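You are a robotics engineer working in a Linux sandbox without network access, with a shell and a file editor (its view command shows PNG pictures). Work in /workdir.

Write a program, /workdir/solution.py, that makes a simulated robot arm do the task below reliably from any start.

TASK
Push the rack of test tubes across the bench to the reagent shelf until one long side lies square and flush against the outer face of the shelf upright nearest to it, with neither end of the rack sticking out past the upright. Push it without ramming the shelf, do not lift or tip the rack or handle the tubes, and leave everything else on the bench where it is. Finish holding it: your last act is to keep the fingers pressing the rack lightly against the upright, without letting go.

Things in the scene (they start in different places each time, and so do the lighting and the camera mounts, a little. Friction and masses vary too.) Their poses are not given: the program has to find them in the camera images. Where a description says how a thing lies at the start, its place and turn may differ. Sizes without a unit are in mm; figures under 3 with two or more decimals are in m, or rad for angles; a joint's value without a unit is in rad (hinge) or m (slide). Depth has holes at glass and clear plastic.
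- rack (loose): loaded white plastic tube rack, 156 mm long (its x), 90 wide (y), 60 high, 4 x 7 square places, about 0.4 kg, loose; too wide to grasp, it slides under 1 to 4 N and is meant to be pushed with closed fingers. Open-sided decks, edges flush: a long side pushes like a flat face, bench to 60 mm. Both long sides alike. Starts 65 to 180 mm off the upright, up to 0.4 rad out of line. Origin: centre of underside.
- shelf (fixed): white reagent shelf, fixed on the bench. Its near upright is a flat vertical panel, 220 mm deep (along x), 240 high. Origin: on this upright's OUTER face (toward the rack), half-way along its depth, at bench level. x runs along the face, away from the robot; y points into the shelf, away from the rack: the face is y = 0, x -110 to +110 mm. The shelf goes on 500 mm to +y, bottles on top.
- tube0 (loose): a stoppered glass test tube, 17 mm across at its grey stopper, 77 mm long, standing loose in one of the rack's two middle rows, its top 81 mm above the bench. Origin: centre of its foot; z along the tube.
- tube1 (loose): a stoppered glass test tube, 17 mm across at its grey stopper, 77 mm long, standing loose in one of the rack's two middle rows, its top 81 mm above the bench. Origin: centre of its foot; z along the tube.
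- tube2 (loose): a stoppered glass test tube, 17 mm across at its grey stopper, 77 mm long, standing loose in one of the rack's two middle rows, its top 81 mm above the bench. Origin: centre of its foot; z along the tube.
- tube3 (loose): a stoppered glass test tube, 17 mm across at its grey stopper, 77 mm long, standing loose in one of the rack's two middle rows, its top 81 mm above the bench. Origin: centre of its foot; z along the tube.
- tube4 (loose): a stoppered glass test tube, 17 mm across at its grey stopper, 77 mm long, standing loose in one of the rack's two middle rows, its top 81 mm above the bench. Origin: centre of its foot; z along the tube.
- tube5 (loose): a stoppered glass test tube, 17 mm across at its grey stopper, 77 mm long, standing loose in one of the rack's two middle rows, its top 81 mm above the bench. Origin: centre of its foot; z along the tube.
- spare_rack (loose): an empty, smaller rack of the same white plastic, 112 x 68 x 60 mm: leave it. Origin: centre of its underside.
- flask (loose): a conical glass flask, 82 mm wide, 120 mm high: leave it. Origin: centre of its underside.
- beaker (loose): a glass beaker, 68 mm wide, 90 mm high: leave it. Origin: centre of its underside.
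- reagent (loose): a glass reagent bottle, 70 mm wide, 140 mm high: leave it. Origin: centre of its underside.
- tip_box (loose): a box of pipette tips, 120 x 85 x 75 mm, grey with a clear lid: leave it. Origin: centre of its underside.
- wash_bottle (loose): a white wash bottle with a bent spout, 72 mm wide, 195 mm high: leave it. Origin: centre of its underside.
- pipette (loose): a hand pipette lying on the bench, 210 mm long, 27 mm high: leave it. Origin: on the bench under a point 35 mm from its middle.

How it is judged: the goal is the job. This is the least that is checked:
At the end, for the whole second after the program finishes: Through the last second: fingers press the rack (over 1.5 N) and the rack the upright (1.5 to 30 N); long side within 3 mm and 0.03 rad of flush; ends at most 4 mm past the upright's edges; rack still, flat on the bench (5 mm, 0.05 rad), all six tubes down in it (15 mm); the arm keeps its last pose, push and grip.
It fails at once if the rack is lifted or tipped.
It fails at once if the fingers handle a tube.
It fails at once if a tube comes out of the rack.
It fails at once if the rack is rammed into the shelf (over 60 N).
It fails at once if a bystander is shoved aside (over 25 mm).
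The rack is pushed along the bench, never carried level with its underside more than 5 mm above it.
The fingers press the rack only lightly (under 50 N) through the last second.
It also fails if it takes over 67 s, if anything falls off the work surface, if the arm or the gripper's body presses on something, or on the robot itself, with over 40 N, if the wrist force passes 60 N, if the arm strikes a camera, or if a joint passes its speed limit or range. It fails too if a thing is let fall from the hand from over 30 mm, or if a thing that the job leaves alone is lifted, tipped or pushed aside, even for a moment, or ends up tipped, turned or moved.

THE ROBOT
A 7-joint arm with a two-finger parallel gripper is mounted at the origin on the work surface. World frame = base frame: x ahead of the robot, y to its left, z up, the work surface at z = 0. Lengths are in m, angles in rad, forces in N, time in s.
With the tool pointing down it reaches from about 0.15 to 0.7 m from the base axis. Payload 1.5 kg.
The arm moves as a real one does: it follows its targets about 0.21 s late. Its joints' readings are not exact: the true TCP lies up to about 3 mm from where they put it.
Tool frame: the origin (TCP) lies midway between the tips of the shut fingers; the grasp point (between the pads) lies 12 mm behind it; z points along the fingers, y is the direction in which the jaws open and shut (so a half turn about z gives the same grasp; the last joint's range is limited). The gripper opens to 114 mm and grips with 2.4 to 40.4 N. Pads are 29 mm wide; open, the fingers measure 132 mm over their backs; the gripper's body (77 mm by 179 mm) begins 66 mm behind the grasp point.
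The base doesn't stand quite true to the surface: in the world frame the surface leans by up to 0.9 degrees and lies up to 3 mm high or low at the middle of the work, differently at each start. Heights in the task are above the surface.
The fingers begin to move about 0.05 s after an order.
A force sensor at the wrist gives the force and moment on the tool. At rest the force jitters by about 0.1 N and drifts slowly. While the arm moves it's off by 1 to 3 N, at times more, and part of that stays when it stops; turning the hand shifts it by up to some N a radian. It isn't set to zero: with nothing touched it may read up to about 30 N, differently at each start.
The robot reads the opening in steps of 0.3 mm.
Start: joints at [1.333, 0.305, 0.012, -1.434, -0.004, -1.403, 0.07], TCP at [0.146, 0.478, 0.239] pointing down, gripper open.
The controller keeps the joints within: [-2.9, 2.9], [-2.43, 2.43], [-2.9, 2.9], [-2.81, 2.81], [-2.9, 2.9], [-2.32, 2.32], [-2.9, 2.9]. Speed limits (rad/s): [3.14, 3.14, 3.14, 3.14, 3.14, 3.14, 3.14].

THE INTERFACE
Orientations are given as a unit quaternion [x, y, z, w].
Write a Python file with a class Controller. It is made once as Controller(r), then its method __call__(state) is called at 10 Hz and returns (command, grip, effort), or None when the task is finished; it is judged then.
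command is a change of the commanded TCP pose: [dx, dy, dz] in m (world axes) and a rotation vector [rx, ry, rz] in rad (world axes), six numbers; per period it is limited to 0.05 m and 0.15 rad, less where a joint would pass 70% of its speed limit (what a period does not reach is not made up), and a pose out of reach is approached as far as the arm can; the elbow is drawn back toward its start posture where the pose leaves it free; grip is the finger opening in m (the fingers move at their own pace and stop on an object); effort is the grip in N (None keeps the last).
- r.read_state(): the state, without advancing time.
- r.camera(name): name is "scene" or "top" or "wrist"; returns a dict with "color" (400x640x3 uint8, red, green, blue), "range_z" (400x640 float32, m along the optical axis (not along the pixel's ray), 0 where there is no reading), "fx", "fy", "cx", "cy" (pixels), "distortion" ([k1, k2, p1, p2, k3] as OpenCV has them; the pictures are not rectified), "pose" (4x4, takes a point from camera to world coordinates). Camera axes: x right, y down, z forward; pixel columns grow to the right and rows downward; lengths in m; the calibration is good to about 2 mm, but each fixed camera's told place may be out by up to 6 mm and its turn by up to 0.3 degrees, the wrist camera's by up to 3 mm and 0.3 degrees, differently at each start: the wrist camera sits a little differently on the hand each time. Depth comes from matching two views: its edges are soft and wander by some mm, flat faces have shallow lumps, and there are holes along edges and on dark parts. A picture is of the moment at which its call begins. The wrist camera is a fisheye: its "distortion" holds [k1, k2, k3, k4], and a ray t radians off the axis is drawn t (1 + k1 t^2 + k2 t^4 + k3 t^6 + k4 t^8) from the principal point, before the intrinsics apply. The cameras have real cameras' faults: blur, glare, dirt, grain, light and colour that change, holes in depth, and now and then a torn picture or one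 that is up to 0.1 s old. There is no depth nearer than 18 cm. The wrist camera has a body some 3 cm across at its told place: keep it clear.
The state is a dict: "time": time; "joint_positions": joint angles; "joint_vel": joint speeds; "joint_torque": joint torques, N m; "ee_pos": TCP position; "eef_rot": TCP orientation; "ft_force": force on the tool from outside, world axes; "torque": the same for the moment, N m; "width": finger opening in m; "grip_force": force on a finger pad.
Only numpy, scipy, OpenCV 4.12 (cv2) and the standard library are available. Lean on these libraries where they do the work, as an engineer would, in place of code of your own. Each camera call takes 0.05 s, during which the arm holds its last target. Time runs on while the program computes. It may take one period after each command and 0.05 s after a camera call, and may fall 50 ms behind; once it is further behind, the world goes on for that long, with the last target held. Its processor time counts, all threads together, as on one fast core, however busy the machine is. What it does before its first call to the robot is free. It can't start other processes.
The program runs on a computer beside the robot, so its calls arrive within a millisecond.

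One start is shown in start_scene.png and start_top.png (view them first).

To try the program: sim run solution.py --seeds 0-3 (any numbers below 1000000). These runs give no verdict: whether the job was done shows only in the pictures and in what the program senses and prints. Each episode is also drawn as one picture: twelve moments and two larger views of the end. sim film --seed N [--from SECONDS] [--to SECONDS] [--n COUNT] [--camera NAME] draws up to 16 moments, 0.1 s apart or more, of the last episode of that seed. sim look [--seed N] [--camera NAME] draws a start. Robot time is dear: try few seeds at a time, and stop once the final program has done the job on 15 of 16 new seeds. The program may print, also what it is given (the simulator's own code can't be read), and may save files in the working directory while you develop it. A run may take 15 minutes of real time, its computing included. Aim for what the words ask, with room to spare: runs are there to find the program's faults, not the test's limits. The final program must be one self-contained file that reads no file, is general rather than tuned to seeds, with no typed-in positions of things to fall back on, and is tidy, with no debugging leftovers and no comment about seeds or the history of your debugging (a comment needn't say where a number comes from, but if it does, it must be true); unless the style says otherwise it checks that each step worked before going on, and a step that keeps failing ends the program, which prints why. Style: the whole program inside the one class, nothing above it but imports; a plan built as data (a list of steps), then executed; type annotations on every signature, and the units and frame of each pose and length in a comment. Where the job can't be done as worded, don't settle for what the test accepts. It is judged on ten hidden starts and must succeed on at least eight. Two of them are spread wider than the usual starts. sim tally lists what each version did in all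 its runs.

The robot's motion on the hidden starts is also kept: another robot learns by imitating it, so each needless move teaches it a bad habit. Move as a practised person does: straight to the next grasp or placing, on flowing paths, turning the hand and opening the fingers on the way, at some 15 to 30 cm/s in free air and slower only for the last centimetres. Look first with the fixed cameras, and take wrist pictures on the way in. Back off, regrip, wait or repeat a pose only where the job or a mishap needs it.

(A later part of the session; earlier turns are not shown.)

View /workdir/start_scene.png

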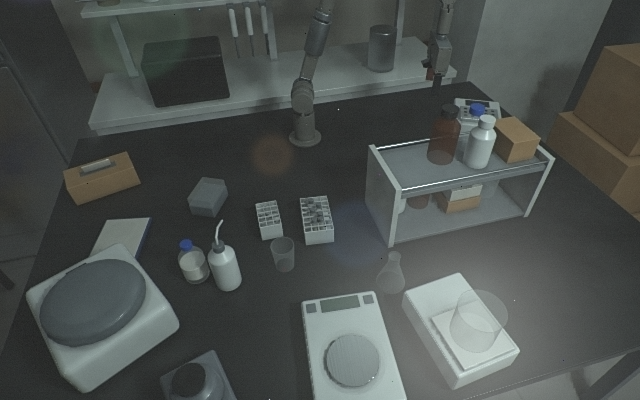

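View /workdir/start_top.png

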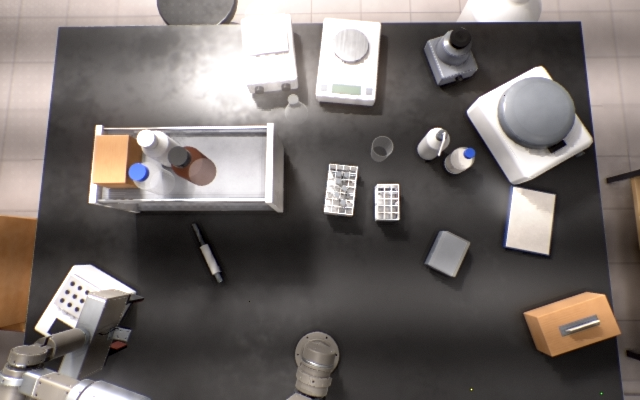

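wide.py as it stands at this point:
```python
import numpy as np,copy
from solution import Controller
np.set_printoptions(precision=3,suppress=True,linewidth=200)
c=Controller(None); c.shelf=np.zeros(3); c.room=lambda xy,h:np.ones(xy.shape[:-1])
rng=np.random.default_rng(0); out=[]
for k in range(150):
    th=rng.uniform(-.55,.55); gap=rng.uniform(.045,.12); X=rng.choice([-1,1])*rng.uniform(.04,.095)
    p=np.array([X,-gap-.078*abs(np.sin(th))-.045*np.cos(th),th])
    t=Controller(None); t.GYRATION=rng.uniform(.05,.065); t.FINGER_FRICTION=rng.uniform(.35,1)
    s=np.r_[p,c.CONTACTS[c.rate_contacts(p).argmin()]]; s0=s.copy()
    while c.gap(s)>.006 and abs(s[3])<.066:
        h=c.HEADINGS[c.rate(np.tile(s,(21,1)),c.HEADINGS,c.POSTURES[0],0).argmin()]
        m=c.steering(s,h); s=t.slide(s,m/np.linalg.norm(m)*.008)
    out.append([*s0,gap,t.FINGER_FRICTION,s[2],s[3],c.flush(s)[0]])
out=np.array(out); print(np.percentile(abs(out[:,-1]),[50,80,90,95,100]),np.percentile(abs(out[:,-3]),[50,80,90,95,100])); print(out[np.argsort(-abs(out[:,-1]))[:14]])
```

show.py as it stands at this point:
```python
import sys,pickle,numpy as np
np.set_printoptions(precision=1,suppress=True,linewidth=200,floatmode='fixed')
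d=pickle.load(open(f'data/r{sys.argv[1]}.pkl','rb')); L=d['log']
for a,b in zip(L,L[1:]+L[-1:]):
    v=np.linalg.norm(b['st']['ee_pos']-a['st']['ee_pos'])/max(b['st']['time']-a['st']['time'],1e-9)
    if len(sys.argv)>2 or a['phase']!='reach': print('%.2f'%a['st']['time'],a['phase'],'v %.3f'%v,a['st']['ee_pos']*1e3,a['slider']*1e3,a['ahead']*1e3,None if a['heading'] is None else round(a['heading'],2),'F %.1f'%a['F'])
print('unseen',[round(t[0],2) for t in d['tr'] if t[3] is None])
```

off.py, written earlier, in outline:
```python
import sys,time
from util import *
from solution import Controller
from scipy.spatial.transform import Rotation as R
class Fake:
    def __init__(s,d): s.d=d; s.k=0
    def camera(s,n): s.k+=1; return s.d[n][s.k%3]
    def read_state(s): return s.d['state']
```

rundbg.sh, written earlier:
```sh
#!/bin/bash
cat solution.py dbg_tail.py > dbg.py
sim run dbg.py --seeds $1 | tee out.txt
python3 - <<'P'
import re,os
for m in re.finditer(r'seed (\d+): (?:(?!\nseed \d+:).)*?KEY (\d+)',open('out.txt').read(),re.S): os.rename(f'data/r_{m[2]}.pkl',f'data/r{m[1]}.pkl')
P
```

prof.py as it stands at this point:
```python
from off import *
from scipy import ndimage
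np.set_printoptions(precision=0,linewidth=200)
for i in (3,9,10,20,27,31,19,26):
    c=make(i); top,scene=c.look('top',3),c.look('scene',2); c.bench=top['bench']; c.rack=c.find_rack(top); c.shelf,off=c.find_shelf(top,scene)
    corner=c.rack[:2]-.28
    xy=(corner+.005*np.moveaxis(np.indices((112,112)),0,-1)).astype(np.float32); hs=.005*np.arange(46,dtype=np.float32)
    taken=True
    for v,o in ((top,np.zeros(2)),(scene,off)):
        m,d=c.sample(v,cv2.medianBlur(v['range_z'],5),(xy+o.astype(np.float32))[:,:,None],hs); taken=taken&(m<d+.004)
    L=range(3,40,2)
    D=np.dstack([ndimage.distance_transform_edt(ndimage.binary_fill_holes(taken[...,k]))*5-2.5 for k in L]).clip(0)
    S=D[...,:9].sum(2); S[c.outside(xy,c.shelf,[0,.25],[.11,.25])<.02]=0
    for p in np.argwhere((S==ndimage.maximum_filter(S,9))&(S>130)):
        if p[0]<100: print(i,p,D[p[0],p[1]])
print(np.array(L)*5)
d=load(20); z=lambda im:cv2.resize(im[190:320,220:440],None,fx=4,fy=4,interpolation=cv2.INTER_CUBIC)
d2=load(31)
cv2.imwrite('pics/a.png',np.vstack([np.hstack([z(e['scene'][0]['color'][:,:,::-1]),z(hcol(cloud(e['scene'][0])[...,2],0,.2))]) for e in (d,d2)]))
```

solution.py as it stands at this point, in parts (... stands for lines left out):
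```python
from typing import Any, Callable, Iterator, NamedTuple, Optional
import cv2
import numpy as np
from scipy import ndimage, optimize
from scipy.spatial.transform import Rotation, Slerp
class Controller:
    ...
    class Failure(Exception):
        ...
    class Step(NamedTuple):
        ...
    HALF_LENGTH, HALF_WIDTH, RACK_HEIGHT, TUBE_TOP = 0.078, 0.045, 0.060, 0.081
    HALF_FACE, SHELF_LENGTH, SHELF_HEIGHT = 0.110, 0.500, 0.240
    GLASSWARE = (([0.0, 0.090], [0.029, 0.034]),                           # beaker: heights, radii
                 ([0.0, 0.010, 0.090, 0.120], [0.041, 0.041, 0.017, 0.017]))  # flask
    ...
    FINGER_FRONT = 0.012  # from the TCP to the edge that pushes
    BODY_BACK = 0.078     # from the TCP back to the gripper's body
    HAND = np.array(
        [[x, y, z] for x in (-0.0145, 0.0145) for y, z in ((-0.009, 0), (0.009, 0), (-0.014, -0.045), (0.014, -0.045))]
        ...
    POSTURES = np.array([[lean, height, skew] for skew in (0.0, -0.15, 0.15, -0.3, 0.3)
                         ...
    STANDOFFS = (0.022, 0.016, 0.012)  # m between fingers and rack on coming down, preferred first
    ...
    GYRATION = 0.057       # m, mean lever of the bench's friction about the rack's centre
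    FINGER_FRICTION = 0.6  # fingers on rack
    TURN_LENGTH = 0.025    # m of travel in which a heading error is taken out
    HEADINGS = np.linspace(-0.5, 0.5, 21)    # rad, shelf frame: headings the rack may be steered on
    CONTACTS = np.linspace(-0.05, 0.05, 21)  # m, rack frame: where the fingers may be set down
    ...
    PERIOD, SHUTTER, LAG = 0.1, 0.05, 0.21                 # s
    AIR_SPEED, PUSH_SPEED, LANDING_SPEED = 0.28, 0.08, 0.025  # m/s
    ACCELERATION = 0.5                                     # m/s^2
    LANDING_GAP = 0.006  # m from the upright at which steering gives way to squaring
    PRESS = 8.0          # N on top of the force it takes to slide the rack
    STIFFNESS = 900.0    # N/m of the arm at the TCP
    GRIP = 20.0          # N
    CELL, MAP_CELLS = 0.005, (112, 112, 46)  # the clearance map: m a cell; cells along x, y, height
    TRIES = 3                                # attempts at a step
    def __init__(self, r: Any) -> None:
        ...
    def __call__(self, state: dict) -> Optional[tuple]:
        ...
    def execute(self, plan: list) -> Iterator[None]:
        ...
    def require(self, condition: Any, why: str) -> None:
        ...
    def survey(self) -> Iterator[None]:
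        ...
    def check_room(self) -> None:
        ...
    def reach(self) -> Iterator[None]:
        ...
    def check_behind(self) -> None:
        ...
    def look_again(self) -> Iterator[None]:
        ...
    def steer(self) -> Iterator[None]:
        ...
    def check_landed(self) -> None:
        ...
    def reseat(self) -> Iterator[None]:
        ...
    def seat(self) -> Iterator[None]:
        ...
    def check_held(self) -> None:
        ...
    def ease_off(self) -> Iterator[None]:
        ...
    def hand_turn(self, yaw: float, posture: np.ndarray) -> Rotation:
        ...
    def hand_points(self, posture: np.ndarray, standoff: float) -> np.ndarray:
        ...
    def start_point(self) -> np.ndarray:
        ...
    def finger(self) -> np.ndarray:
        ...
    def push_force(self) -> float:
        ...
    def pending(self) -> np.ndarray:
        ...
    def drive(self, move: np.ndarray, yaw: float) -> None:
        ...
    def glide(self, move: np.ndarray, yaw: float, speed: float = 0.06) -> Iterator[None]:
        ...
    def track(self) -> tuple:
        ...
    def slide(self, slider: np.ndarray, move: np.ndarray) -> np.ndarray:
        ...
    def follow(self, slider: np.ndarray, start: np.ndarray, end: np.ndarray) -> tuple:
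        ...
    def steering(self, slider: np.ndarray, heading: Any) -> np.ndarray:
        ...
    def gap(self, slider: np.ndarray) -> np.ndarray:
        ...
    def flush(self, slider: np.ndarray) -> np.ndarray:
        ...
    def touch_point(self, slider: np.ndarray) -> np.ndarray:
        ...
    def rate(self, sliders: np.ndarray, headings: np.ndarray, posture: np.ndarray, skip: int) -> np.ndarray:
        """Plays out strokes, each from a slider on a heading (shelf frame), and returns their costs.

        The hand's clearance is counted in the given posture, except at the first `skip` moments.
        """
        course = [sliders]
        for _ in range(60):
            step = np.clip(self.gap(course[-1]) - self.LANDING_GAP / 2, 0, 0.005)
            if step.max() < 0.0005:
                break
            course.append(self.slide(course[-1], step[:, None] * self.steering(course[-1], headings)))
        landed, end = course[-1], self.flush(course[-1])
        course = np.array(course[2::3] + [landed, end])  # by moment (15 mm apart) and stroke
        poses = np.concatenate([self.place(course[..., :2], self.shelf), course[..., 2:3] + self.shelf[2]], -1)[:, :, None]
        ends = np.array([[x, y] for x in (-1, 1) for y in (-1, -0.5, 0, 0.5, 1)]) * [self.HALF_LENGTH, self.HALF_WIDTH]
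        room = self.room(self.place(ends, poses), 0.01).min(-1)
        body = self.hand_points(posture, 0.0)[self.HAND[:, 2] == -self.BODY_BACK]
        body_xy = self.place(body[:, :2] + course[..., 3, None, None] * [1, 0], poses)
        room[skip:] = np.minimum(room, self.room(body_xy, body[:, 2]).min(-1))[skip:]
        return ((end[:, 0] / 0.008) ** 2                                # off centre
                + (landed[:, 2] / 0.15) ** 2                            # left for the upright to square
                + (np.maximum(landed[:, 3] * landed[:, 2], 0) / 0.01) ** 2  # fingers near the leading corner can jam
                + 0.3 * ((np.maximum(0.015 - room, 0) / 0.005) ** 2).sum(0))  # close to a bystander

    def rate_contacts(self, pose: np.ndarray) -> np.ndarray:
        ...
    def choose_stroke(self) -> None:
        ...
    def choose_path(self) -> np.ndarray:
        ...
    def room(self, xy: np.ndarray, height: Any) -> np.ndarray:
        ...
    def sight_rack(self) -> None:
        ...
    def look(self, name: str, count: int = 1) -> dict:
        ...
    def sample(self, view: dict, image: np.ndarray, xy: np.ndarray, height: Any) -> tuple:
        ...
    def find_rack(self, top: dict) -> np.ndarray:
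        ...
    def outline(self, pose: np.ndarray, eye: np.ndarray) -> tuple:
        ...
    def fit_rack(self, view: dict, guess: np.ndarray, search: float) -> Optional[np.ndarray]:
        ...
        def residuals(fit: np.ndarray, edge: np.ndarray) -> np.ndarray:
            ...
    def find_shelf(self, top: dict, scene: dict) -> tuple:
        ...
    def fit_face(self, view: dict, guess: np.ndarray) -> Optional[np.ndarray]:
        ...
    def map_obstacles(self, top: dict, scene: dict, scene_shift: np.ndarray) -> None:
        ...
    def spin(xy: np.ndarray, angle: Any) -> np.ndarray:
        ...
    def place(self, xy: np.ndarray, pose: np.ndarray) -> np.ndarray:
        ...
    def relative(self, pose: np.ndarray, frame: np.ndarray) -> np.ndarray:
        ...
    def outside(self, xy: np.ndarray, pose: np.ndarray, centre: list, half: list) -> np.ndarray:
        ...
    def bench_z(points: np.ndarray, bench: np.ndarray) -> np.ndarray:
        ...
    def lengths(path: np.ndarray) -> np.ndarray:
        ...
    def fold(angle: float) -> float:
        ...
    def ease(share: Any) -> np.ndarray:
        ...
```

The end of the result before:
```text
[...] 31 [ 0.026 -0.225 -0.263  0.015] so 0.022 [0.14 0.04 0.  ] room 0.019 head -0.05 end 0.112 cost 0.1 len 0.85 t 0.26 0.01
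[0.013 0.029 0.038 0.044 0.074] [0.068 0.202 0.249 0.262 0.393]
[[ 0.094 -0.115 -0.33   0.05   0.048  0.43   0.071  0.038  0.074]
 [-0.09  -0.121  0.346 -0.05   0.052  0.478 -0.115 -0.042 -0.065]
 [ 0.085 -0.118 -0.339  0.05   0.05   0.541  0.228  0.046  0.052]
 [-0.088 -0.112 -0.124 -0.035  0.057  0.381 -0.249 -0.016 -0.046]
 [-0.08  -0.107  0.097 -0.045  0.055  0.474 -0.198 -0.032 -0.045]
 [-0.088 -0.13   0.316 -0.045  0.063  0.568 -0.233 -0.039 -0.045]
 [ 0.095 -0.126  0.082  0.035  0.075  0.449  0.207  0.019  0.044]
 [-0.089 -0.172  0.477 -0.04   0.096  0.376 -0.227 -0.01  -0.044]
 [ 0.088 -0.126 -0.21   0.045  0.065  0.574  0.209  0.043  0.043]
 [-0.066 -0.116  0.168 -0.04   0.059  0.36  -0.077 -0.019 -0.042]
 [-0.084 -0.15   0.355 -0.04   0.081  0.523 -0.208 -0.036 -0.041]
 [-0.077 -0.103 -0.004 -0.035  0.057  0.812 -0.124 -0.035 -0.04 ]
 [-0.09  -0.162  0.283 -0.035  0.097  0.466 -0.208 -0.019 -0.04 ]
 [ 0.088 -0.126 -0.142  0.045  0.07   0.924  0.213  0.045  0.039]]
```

```bash
cd /workdir; python3 - <<'E'
s=open('solution.py').read()
s=s.replace("((end[:, 0] / 0.008) ** 2                                # off centre","((end[:, 0] / 0.008) ** 2 + (end[:, 0] / 0.013) ** 4     # off centre")
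open('solution.py','w').write(s)
E
python3 wide.py | head -1; ./rundbg.sh 20,31,6; cat > summ.py <<'E'
import sys,pickle,numpy as np,cv2
from solution import Controller
from scipy.spatial.transform import Rotation as R
np.set_printoptions(precision=1,suppress=True,linewidth=200,floatmode='fixed')
ims=[]
for s in sys.argv[1:]:
    d=pickle.load(open(f'data/r{s}.pkl','rb')); L=d['log']; f0=[l for l in L if l['phase']=='reach'][-1]['st']['ft_force']
    S=[l for l in L if l['phase']=='steer']; F=np.array([l['st']['ft_force']-f0 for l in S]); FR=np.array([l['st']['ft_force']-f0 for l in L if l['phase']=='reach'])
    h=[1e3*(l['st']['ee_pos'][2]-d['tr'][-1][5]@[*l['st']['ee_pos'][:2],1]) for l in S[5:]]
    print(s,'start',S[0]['slider']*1e3,'land',S[-1]['slider']*1e3,'end',L[-1]['slider']*1e3,'Fend',L[-1]['st']['ft_force']-f0,'Fsteer',abs(F).max(0),'Freach',abs(FR).max(0),'h %.0f..%.0f'%(min(h),max(h)),'unseen',sum(t[3] is None for t in d['tr']))
    a=cv2.cvtColor(d['first']['color'],cv2.COLOR_RGB2GRAY); b=cv2.cvtColor(d['last']['top']['color'],cv2.COLOR_RGB2GRAY)
    im=cv2.resize(np.dstack([b,b,a])[60:300,130:514],(640,400),interpolation=cv2.INTER_CUBIC); cv2.putText(im,s,(5,25),0,.8,(0,255,255),2)
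    ims.append(np.hstack([im,d['last']['wrist']['color'][:,:,::-1]]))
while len(ims)%2: ims.append(ims[0]*0)
cv2.imwrite('pics/a.png',cv2.resize(np.vstack([np.hstack(ims[i:i+2]) for i in range(0,len(ims),2)]),None,fx=.8,fy=.8,interpolation=cv2.INTER_AREA))
E
python3 summ.py 20 31 6; python3 show.py 20
```

View /workdir/pics/a.png

```text
[0.011 0.026 0.032 0.037 0.075] [0.094 0.277 0.362 0.407 0.509]
seed 20: ran (9.58 s, 0.18 s of it while the program computed)
  peaks (forces smoothed over 0.04 s; joint_speed as a share of its limit): {'wrist_N': 9.05, 'joint_speed': 0.45}
  printed:
    Holding the rack with 7.4 N: -6 mm off centre, +0.023 rad off square, gap -3.0 mm.
    KEY 1743548787 [('survey', 0.0), ('reach', 0.43), ('steer', 4.13), ('seat', 7.33)] contact -0.010000000000000002 0.016 [0.14 0.04 0.  ] room 0.011
seed 31: ran (9.12 s, 0.17 s of it while the program computed)
  peaks (forces smoothed over 0.04 s; joint_speed as a share of its limit): {'wrist_N': 9.68, 'joint_speed': 0.36}
  printed:
    Holding the rack with 9.3 N: +4 mm off centre, -0.002 rad off square, gap +2.1 mm.
    KEY 1628876861 [('survey', 0.0), ('reach', 0.42), ('steer', 4.03), ('seat', 7.08)] contact 0.015 0.022 [0.14 0.04 0.  ] room 0.019
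seed 6: ran (8.44 s, 0.19 s of it while the program computed)
  peaks (forces smoothed over 0.04 s; joint_speed as a share of its limit): {'wrist_N': 9.55, 'joint_speed': 0.3}
  printed:
    Holding the rack with 9.1 N: +14 mm off centre, +0.002 rad off square, gap -0.9 mm.
    KEY 3763598799 [('survey', 0.0), ('reach', 0.44), ('steer', 3.74), ('seat', 6.19)] contact 0.024999999999999994 0.022 [0.14  0.016 0.   ] room 0.021
seed 6 drawn, picture: /workdir/pics/film_46_6.png
seed 20 drawn, picture: /workdir/pics/film_46_20.png
seed 31 drawn, picture: /workdir/pics/film_46_31.png
3 run
20 start [  -6.5 -217.9  410.1  -12.0] land [-10.3 -58.7   2.6 -10.9] end [ -6.3 -43.8  22.9 -10.9] Fend [-0.7 -7.4  1.9] Fsteer [1.4 1.8 2.0] Freach [3.1 3.2 1.5] h 36..47 unseen 0
31 start [  23.0 -224.9 -263.2   17.6] land [  7.5 -60.1 -12.9  13.4] end [  3.8 -47.3  -2.5  14.1] Fend [ 0.8 -9.3 -0.1] Fsteer [0.9 3.3 1.5] Freach [1.7 1.4 1.3] h 39..43 unseen 0
6 start [  60.7 -171.3 -131.3   28.6] land [ 21.4 -59.7  -2.7  20.3] end [ 13.7 -44.3   2.0  20.6] Fend [ 1.5 -9.1 -0.3] Fsteer [1.3 3.0 1.8] Freach [2.4 1.5 1.8] h 14..19 unseen 0
4.13 steer v 0.082 [664.8 -74.8  74.5] [  -6.5 -217.9  410.1  -12.0] [  -6.5 -217.9  410.1  -11.9] 0.0 F 1.2
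4.28 steer v 0.054 [665.3 -75.0  62.3] [  -6.7 -218.0  409.7  -11.2] [  -6.7 -218.0  409.7   -9.7] -0.05 F 1.0
4.43 steer v 0.043 [665.1 -72.1  54.8] [  -6.8 -217.8  410.1  -10.4] [  -6.8 -217.8  410.1  -10.5] -0.05 F 0.3
4.58 steer v 0.076 [663.3 -68.0  50.0] [  -6.7 -217.8  408.9  -10.2] [  -7.9 -216.1  394.0  -14.3] 0.05 F -0.0
4.73 steer v 0.070 [657.0 -60.6  44.0] [  -6.7 -217.5  408.4  -12.5] [ -14.2 -211.7  313.0  -12.5] 0.0 F 1.8
4.88 steer v 0.084 [647.9 -55.5  42.2] [  -9.1 -215.2  389.4  -15.7] [ -16.2 -209.0  290.7  -15.7] 0.05 F 0.7
5.03 steer v 0.078 [636.9 -49.4  42.0] [ -18.0 -205.9  298.7  -13.6] [ -24.2 -197.7  209.8  -13.6] 0.0 F 0.4
5.18 steer v 0.075 [627.1 -43.0  43.2] [ -23.0 -199.6  238.8  -14.4] [ -28.2 -190.4  154.1  -14.4] 0.0 F 0.0
5.33 steer v 0.076 [618.2 -36.4  44.7] [ -27.3 -193.3  178.6  -15.0] [ -30.7 -182.5  107.7  -15.0] 0.0 F 1.1
5.48 steer v 0.080 [610.9 -27.8  45.6] [ -30.9 -185.2  128.2  -15.3] [ -32.1 -173.0   74.8  -15.3] 0.0 F 0.6
5.63 steer v 0.079 [606.3 -16.7  46.1] [ -32.6 -174.5   79.3  -15.3] [ -32.1 -161.8   40.5  -15.3] 0.0 F -0.3
5.78 steer v 0.078 [604.0  -5.0  46.3] [ -33.0 -165.9   46.0  -15.2] [ -30.8 -153.1   24.4  -15.2] 0.0 F -0.3
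5.93 steer v 0.094 [604.3   6.5  48.1] [ -32.2 -154.6   25.8  -14.7] [ -29.2 -141.8   13.7  -14.7] 0.0 F 0.0
6.08 steer v 0.082 [606.1  20.5  49.6] [ -29.8 -138.1    4.9  -14.3] [ -26.3 -125.4   -2.7  -14.3] 0.0 F -0.8
6.23 steer v 0.089 [607.1  32.6  49.5] [ -27.9 -126.0   -7.6  -14.6] [ -23.8 -113.5   -8.3  -14.6] 0.0 F -0.2
6.38 steer v 0.083 [610.4  45.4  51.8] [ -25.4 -112.9   -5.4  -14.0] [ -21.0 -100.5    0.1  -14.0] 0.0 F -0.7
6.53 steer v 0.083 [616.5  56.1  51.0] [ -20.7 -102.0   12.8  -13.5] [-16.9 -89.3  16.1 -13.5] 0.0 F 0.1
6.68 steer v 0.083 [620.6  67.4  47.5] [-17.7 -91.2   1.5 -11.9] [-14.7 -78.4  -3.7 -11.9] 0.0 F -0.3
6.83 steer v 0.082 [623.6  79.2  44.8] [-15.4 -79.9  -2.8 -11.2] [-12.0 -67.2   0.1 -11.2] 0.0 F -0.1
6.98 steer v 0.067 [626.9  91.0  43.7] [-12.7 -68.3   1.1 -10.8] [-10.3 -58.8   2.2 -10.8] 0.05 F 0.2
7.13 steer v 0.049 [629.3 100.8  43.5] [-10.3 -58.7   2.6 -10.9] [ -8.0 -52.3  13.2 -10.9] 0.1 F 0.2
7.28 seat v 0.033 [631.5 107.7  43.5] [ -8.5 -51.6   6.1 -10.8] [ -6.7 -47.7  18.5 -10.8] 0.1 F -0.6
7.43 seat v 0.023 [633.6 112.2  43.6] [ -8.5 -51.6   6.1 -10.8] [ -6.7 -47.7  18.5 -10.8] 0.1 F -0.4
7.53 seat v 0.010 [634.0 114.4  43.7] [ -8.5 -51.6   6.1 -10.8] [ -6.7 -47.7  18.5 -10.8] 0.1 F 0.2
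7.63 seat v 0.001 [634.4 115.3  43.6] [ -8.5 -51.6   6.1 -10.8] [ -6.7 -47.7  18.5 -10.8] 0.1 F 1.7
7.73 seat v 0.001 [634.3 115.2  43.6] [ -8.5 -51.6   6.1 -10.8] [ -6.7 -47.7  18.5 -10.8] 0.1 F 2.1
7.83 seat v 0.001 [634.3 115.3  43.6] [ -8.5 -51.6   6.1 -10.8] [ -6.7 -47.7  18.5 -10.8] 0.1 F 4.7
7.93 seat v 0.001 [634.2 115.4  43.6] [ -8.5 -51.6   6.1 -10.8] [ -6.7 -47.7  18.5 -10.8] 0.1 F 6.4
8.03 seat v 0.000 [634.2 115.3  43.7] [ -8.5 -51.6   6.1 -10.8] [ -6.7 -47.7  18.5 -10.8] 0.1 F 7.2
8.13 seat v 0.000 [634.2 115.3  43.7] [ -6.3 -43.8  22.9 -10.9] [ -6.3 -43.8  22.9 -10.9] 0.1 F 7.4
unseen []
```

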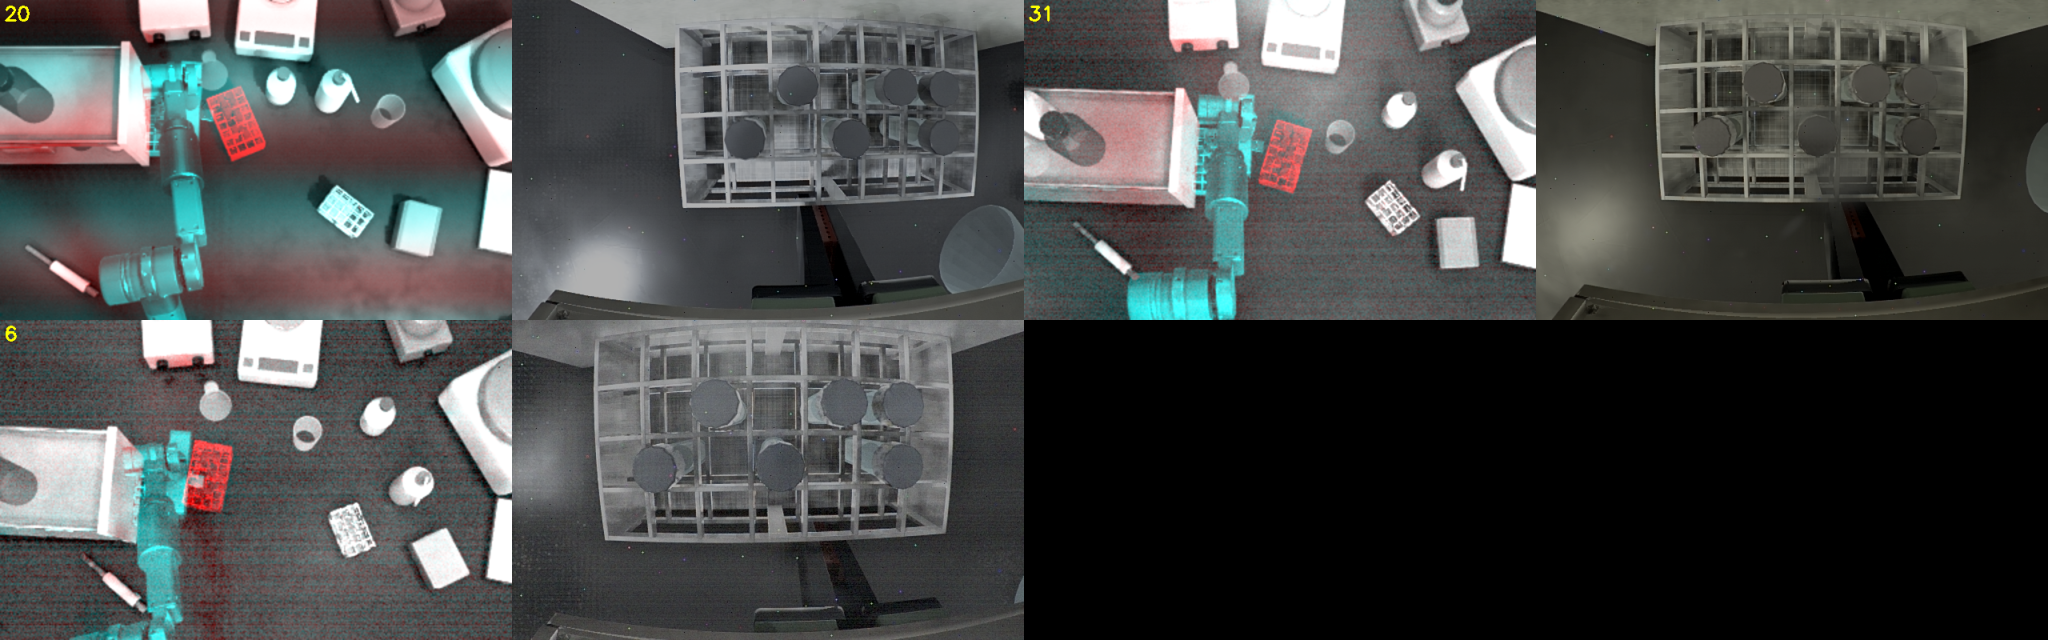

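```bash
cd /workdir; python3 - <<'E'
from off import *
np.set_printoptions(precision=4)
for s in (6,8,20,30,31):
    c=make(s); got=[]; ff=c.fit_face
    def f(v,g): r=ff(v,g); got.append((g,r)); return r
    c.fit_face=f; list(c.survey())
    if s==8: truth=.090
    else: d=pickle.load(open(f'data/r{s}.pkl','rb')); truth=d['tr'][-1][3][2]
    print(s,'outline,top,scene - flush rack yaw',np.array([got[0][0][2],got[0][1][2],got[1][1][2]])-truth)
log,cams=pickle.load(open('data/e1.pkl','rb'))
c=make(8); list(c.survey())
for i in (0,1,2,3):
    c.robot.camera=lambda n:cams[i]; v=c.look('wrist'); print(i,c.spin(v['eye'][:2]-c.shelf[:2],-c.shelf[2]),c.fit_face(v,c.shelf),c.shelf)
d=pickle.load(open('data/r20.pkl','rb'))
for l in d['log'][30:60]: print(l['target'][2].round(4),l['st']['ee_pos'][2].round(4),l['st']['joint_positions'].round(3),l['st']['ft_force'][2].round(1))
E
```

```text
6 outline,top,scene - flush rack yaw [-0.0117 -0.0043  0.0125]
8 outline,top,scene - flush rack yaw [-0.006  -0.0006 -0.0128]
20 outline,top,scene - flush rack yaw [-0.0156 -0.0113 -0.0317]
30 outline,top,scene - flush rack yaw [ 0.0005 -0.0037 -0.0178]
31 outline,top,scene - flush rack yaw [ 0.0063 -0.0093  0.0053]
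0 [-0.2591  0.1184] None [0.4533 0.2112 0.0836]
1 [-0.2259  0.0143] None [0.4533 0.2112 0.0836]
2 [-0.1826 -0.0653] [0.447  0.2121 0.0929] [0.4533 0.2112 0.0836]
3 [-0.1312 -0.1253] None [0.4533 0.2112 0.0836]
0.0917 0.1506 [ 0.031  0.708 -0.152 -1.061  0.101 -1.371 -2.368] 2.9
0.0802 0.132 [ 0.013  0.743 -0.139 -1.047  0.097 -1.352 -2.375] 3.5
0.0706 0.1135 [ 0.     0.771 -0.127 -1.046  0.092 -1.325 -2.377] 3.7
0.0627 0.0992 [-0.007  0.79  -0.117 -1.048  0.087 -1.298 -2.377] 3.6
0.0561 0.0859 [-0.012  0.803 -0.107 -1.058  0.083 -1.273 -2.377] 3.0
0.0506 0.0745 [-0.016  0.813 -0.099 -1.071  0.078 -1.256 -2.374] 2.6
0.0475 0.0623 [-0.02   0.823 -0.089 -1.086  0.071 -1.231 -2.371] 2.5
0.0464 0.0548 [-0.021  0.827 -0.08  -1.097  0.067 -1.215 -2.364] 2.7
0.0465 0.05 [-0.019  0.827 -0.075 -1.109  0.067 -1.206 -2.342] 3.0
0.0484 0.044 [-0.014  0.827 -0.075 -1.126  0.081 -1.203 -2.281] 4.3
0.0497 0.0422 [-0.013  0.817 -0.081 -1.15   0.107 -1.201 -2.201] 3.9
0.0511 0.042 [-0.012  0.8   -0.088 -1.183  0.136 -1.197 -2.124] 2.6
0.0517 0.0432 [-0.011  0.781 -0.094 -1.217  0.167 -1.188 -2.047] 2.6
0.0519 0.0447 [-0.004  0.761 -0.103 -1.253  0.193 -1.174 -1.964] 3.1
0.0518 0.0456 [ 0.01   0.741 -0.114 -1.288  0.215 -1.154 -1.876] 2.7
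0.0517 0.0461 [ 0.028  0.727 -0.119 -1.316  0.227 -1.136 -1.809] 3.0
0.0511 0.0463 [ 0.047  0.717 -0.119 -1.332  0.231 -1.122 -1.76 ] 3.1
0.0497 0.0481 [ 0.065  0.71  -0.118 -1.339  0.232 -1.115 -1.721] 2.1
0.0484 0.0496 [ 0.082  0.707 -0.112 -1.34   0.233 -1.11  -1.687] 2.6
0.0468 0.0495 [ 0.097  0.707 -0.103 -1.339  0.228 -1.107 -1.657] 3.2
0.0443 0.0518 [ 0.111  0.707 -0.094 -1.329  0.223 -1.11  -1.627] 3.2
0.0431 0.051 [ 0.123  0.716 -0.086 -1.315  0.216 -1.106 -1.605] 3.9
0.043 0.0475 [ 0.134  0.727 -0.075 -1.302  0.209 -1.104 -1.58 ] 4.3
0.0434 0.0448 [ 0.146  0.736 -0.064 -1.291  0.201 -1.104 -1.559] 4.5
0.0437 0.0437 [ 0.158  0.744 -0.055 -1.278  0.195 -1.105 -1.533] 5.0
0.0441 0.0435 [ 0.168  0.75  -0.047 -1.267  0.188 -1.108 -1.512] 4.5
0.0444 0.0435 [ 0.173  0.755 -0.037 -1.255  0.18  -1.114 -1.503] 3.9
0.0446 0.0436 [ 0.174  0.76  -0.027 -1.244  0.172 -1.119 -1.5  ] 3.0
0.0448 0.0437 [ 0.175  0.761 -0.023 -1.242  0.168 -1.12  -1.491] 2.4
0.045 0.0436 [ 0.178  0.761 -0.021 -1.242  0.163 -1.118 -1.478] 2.9
```

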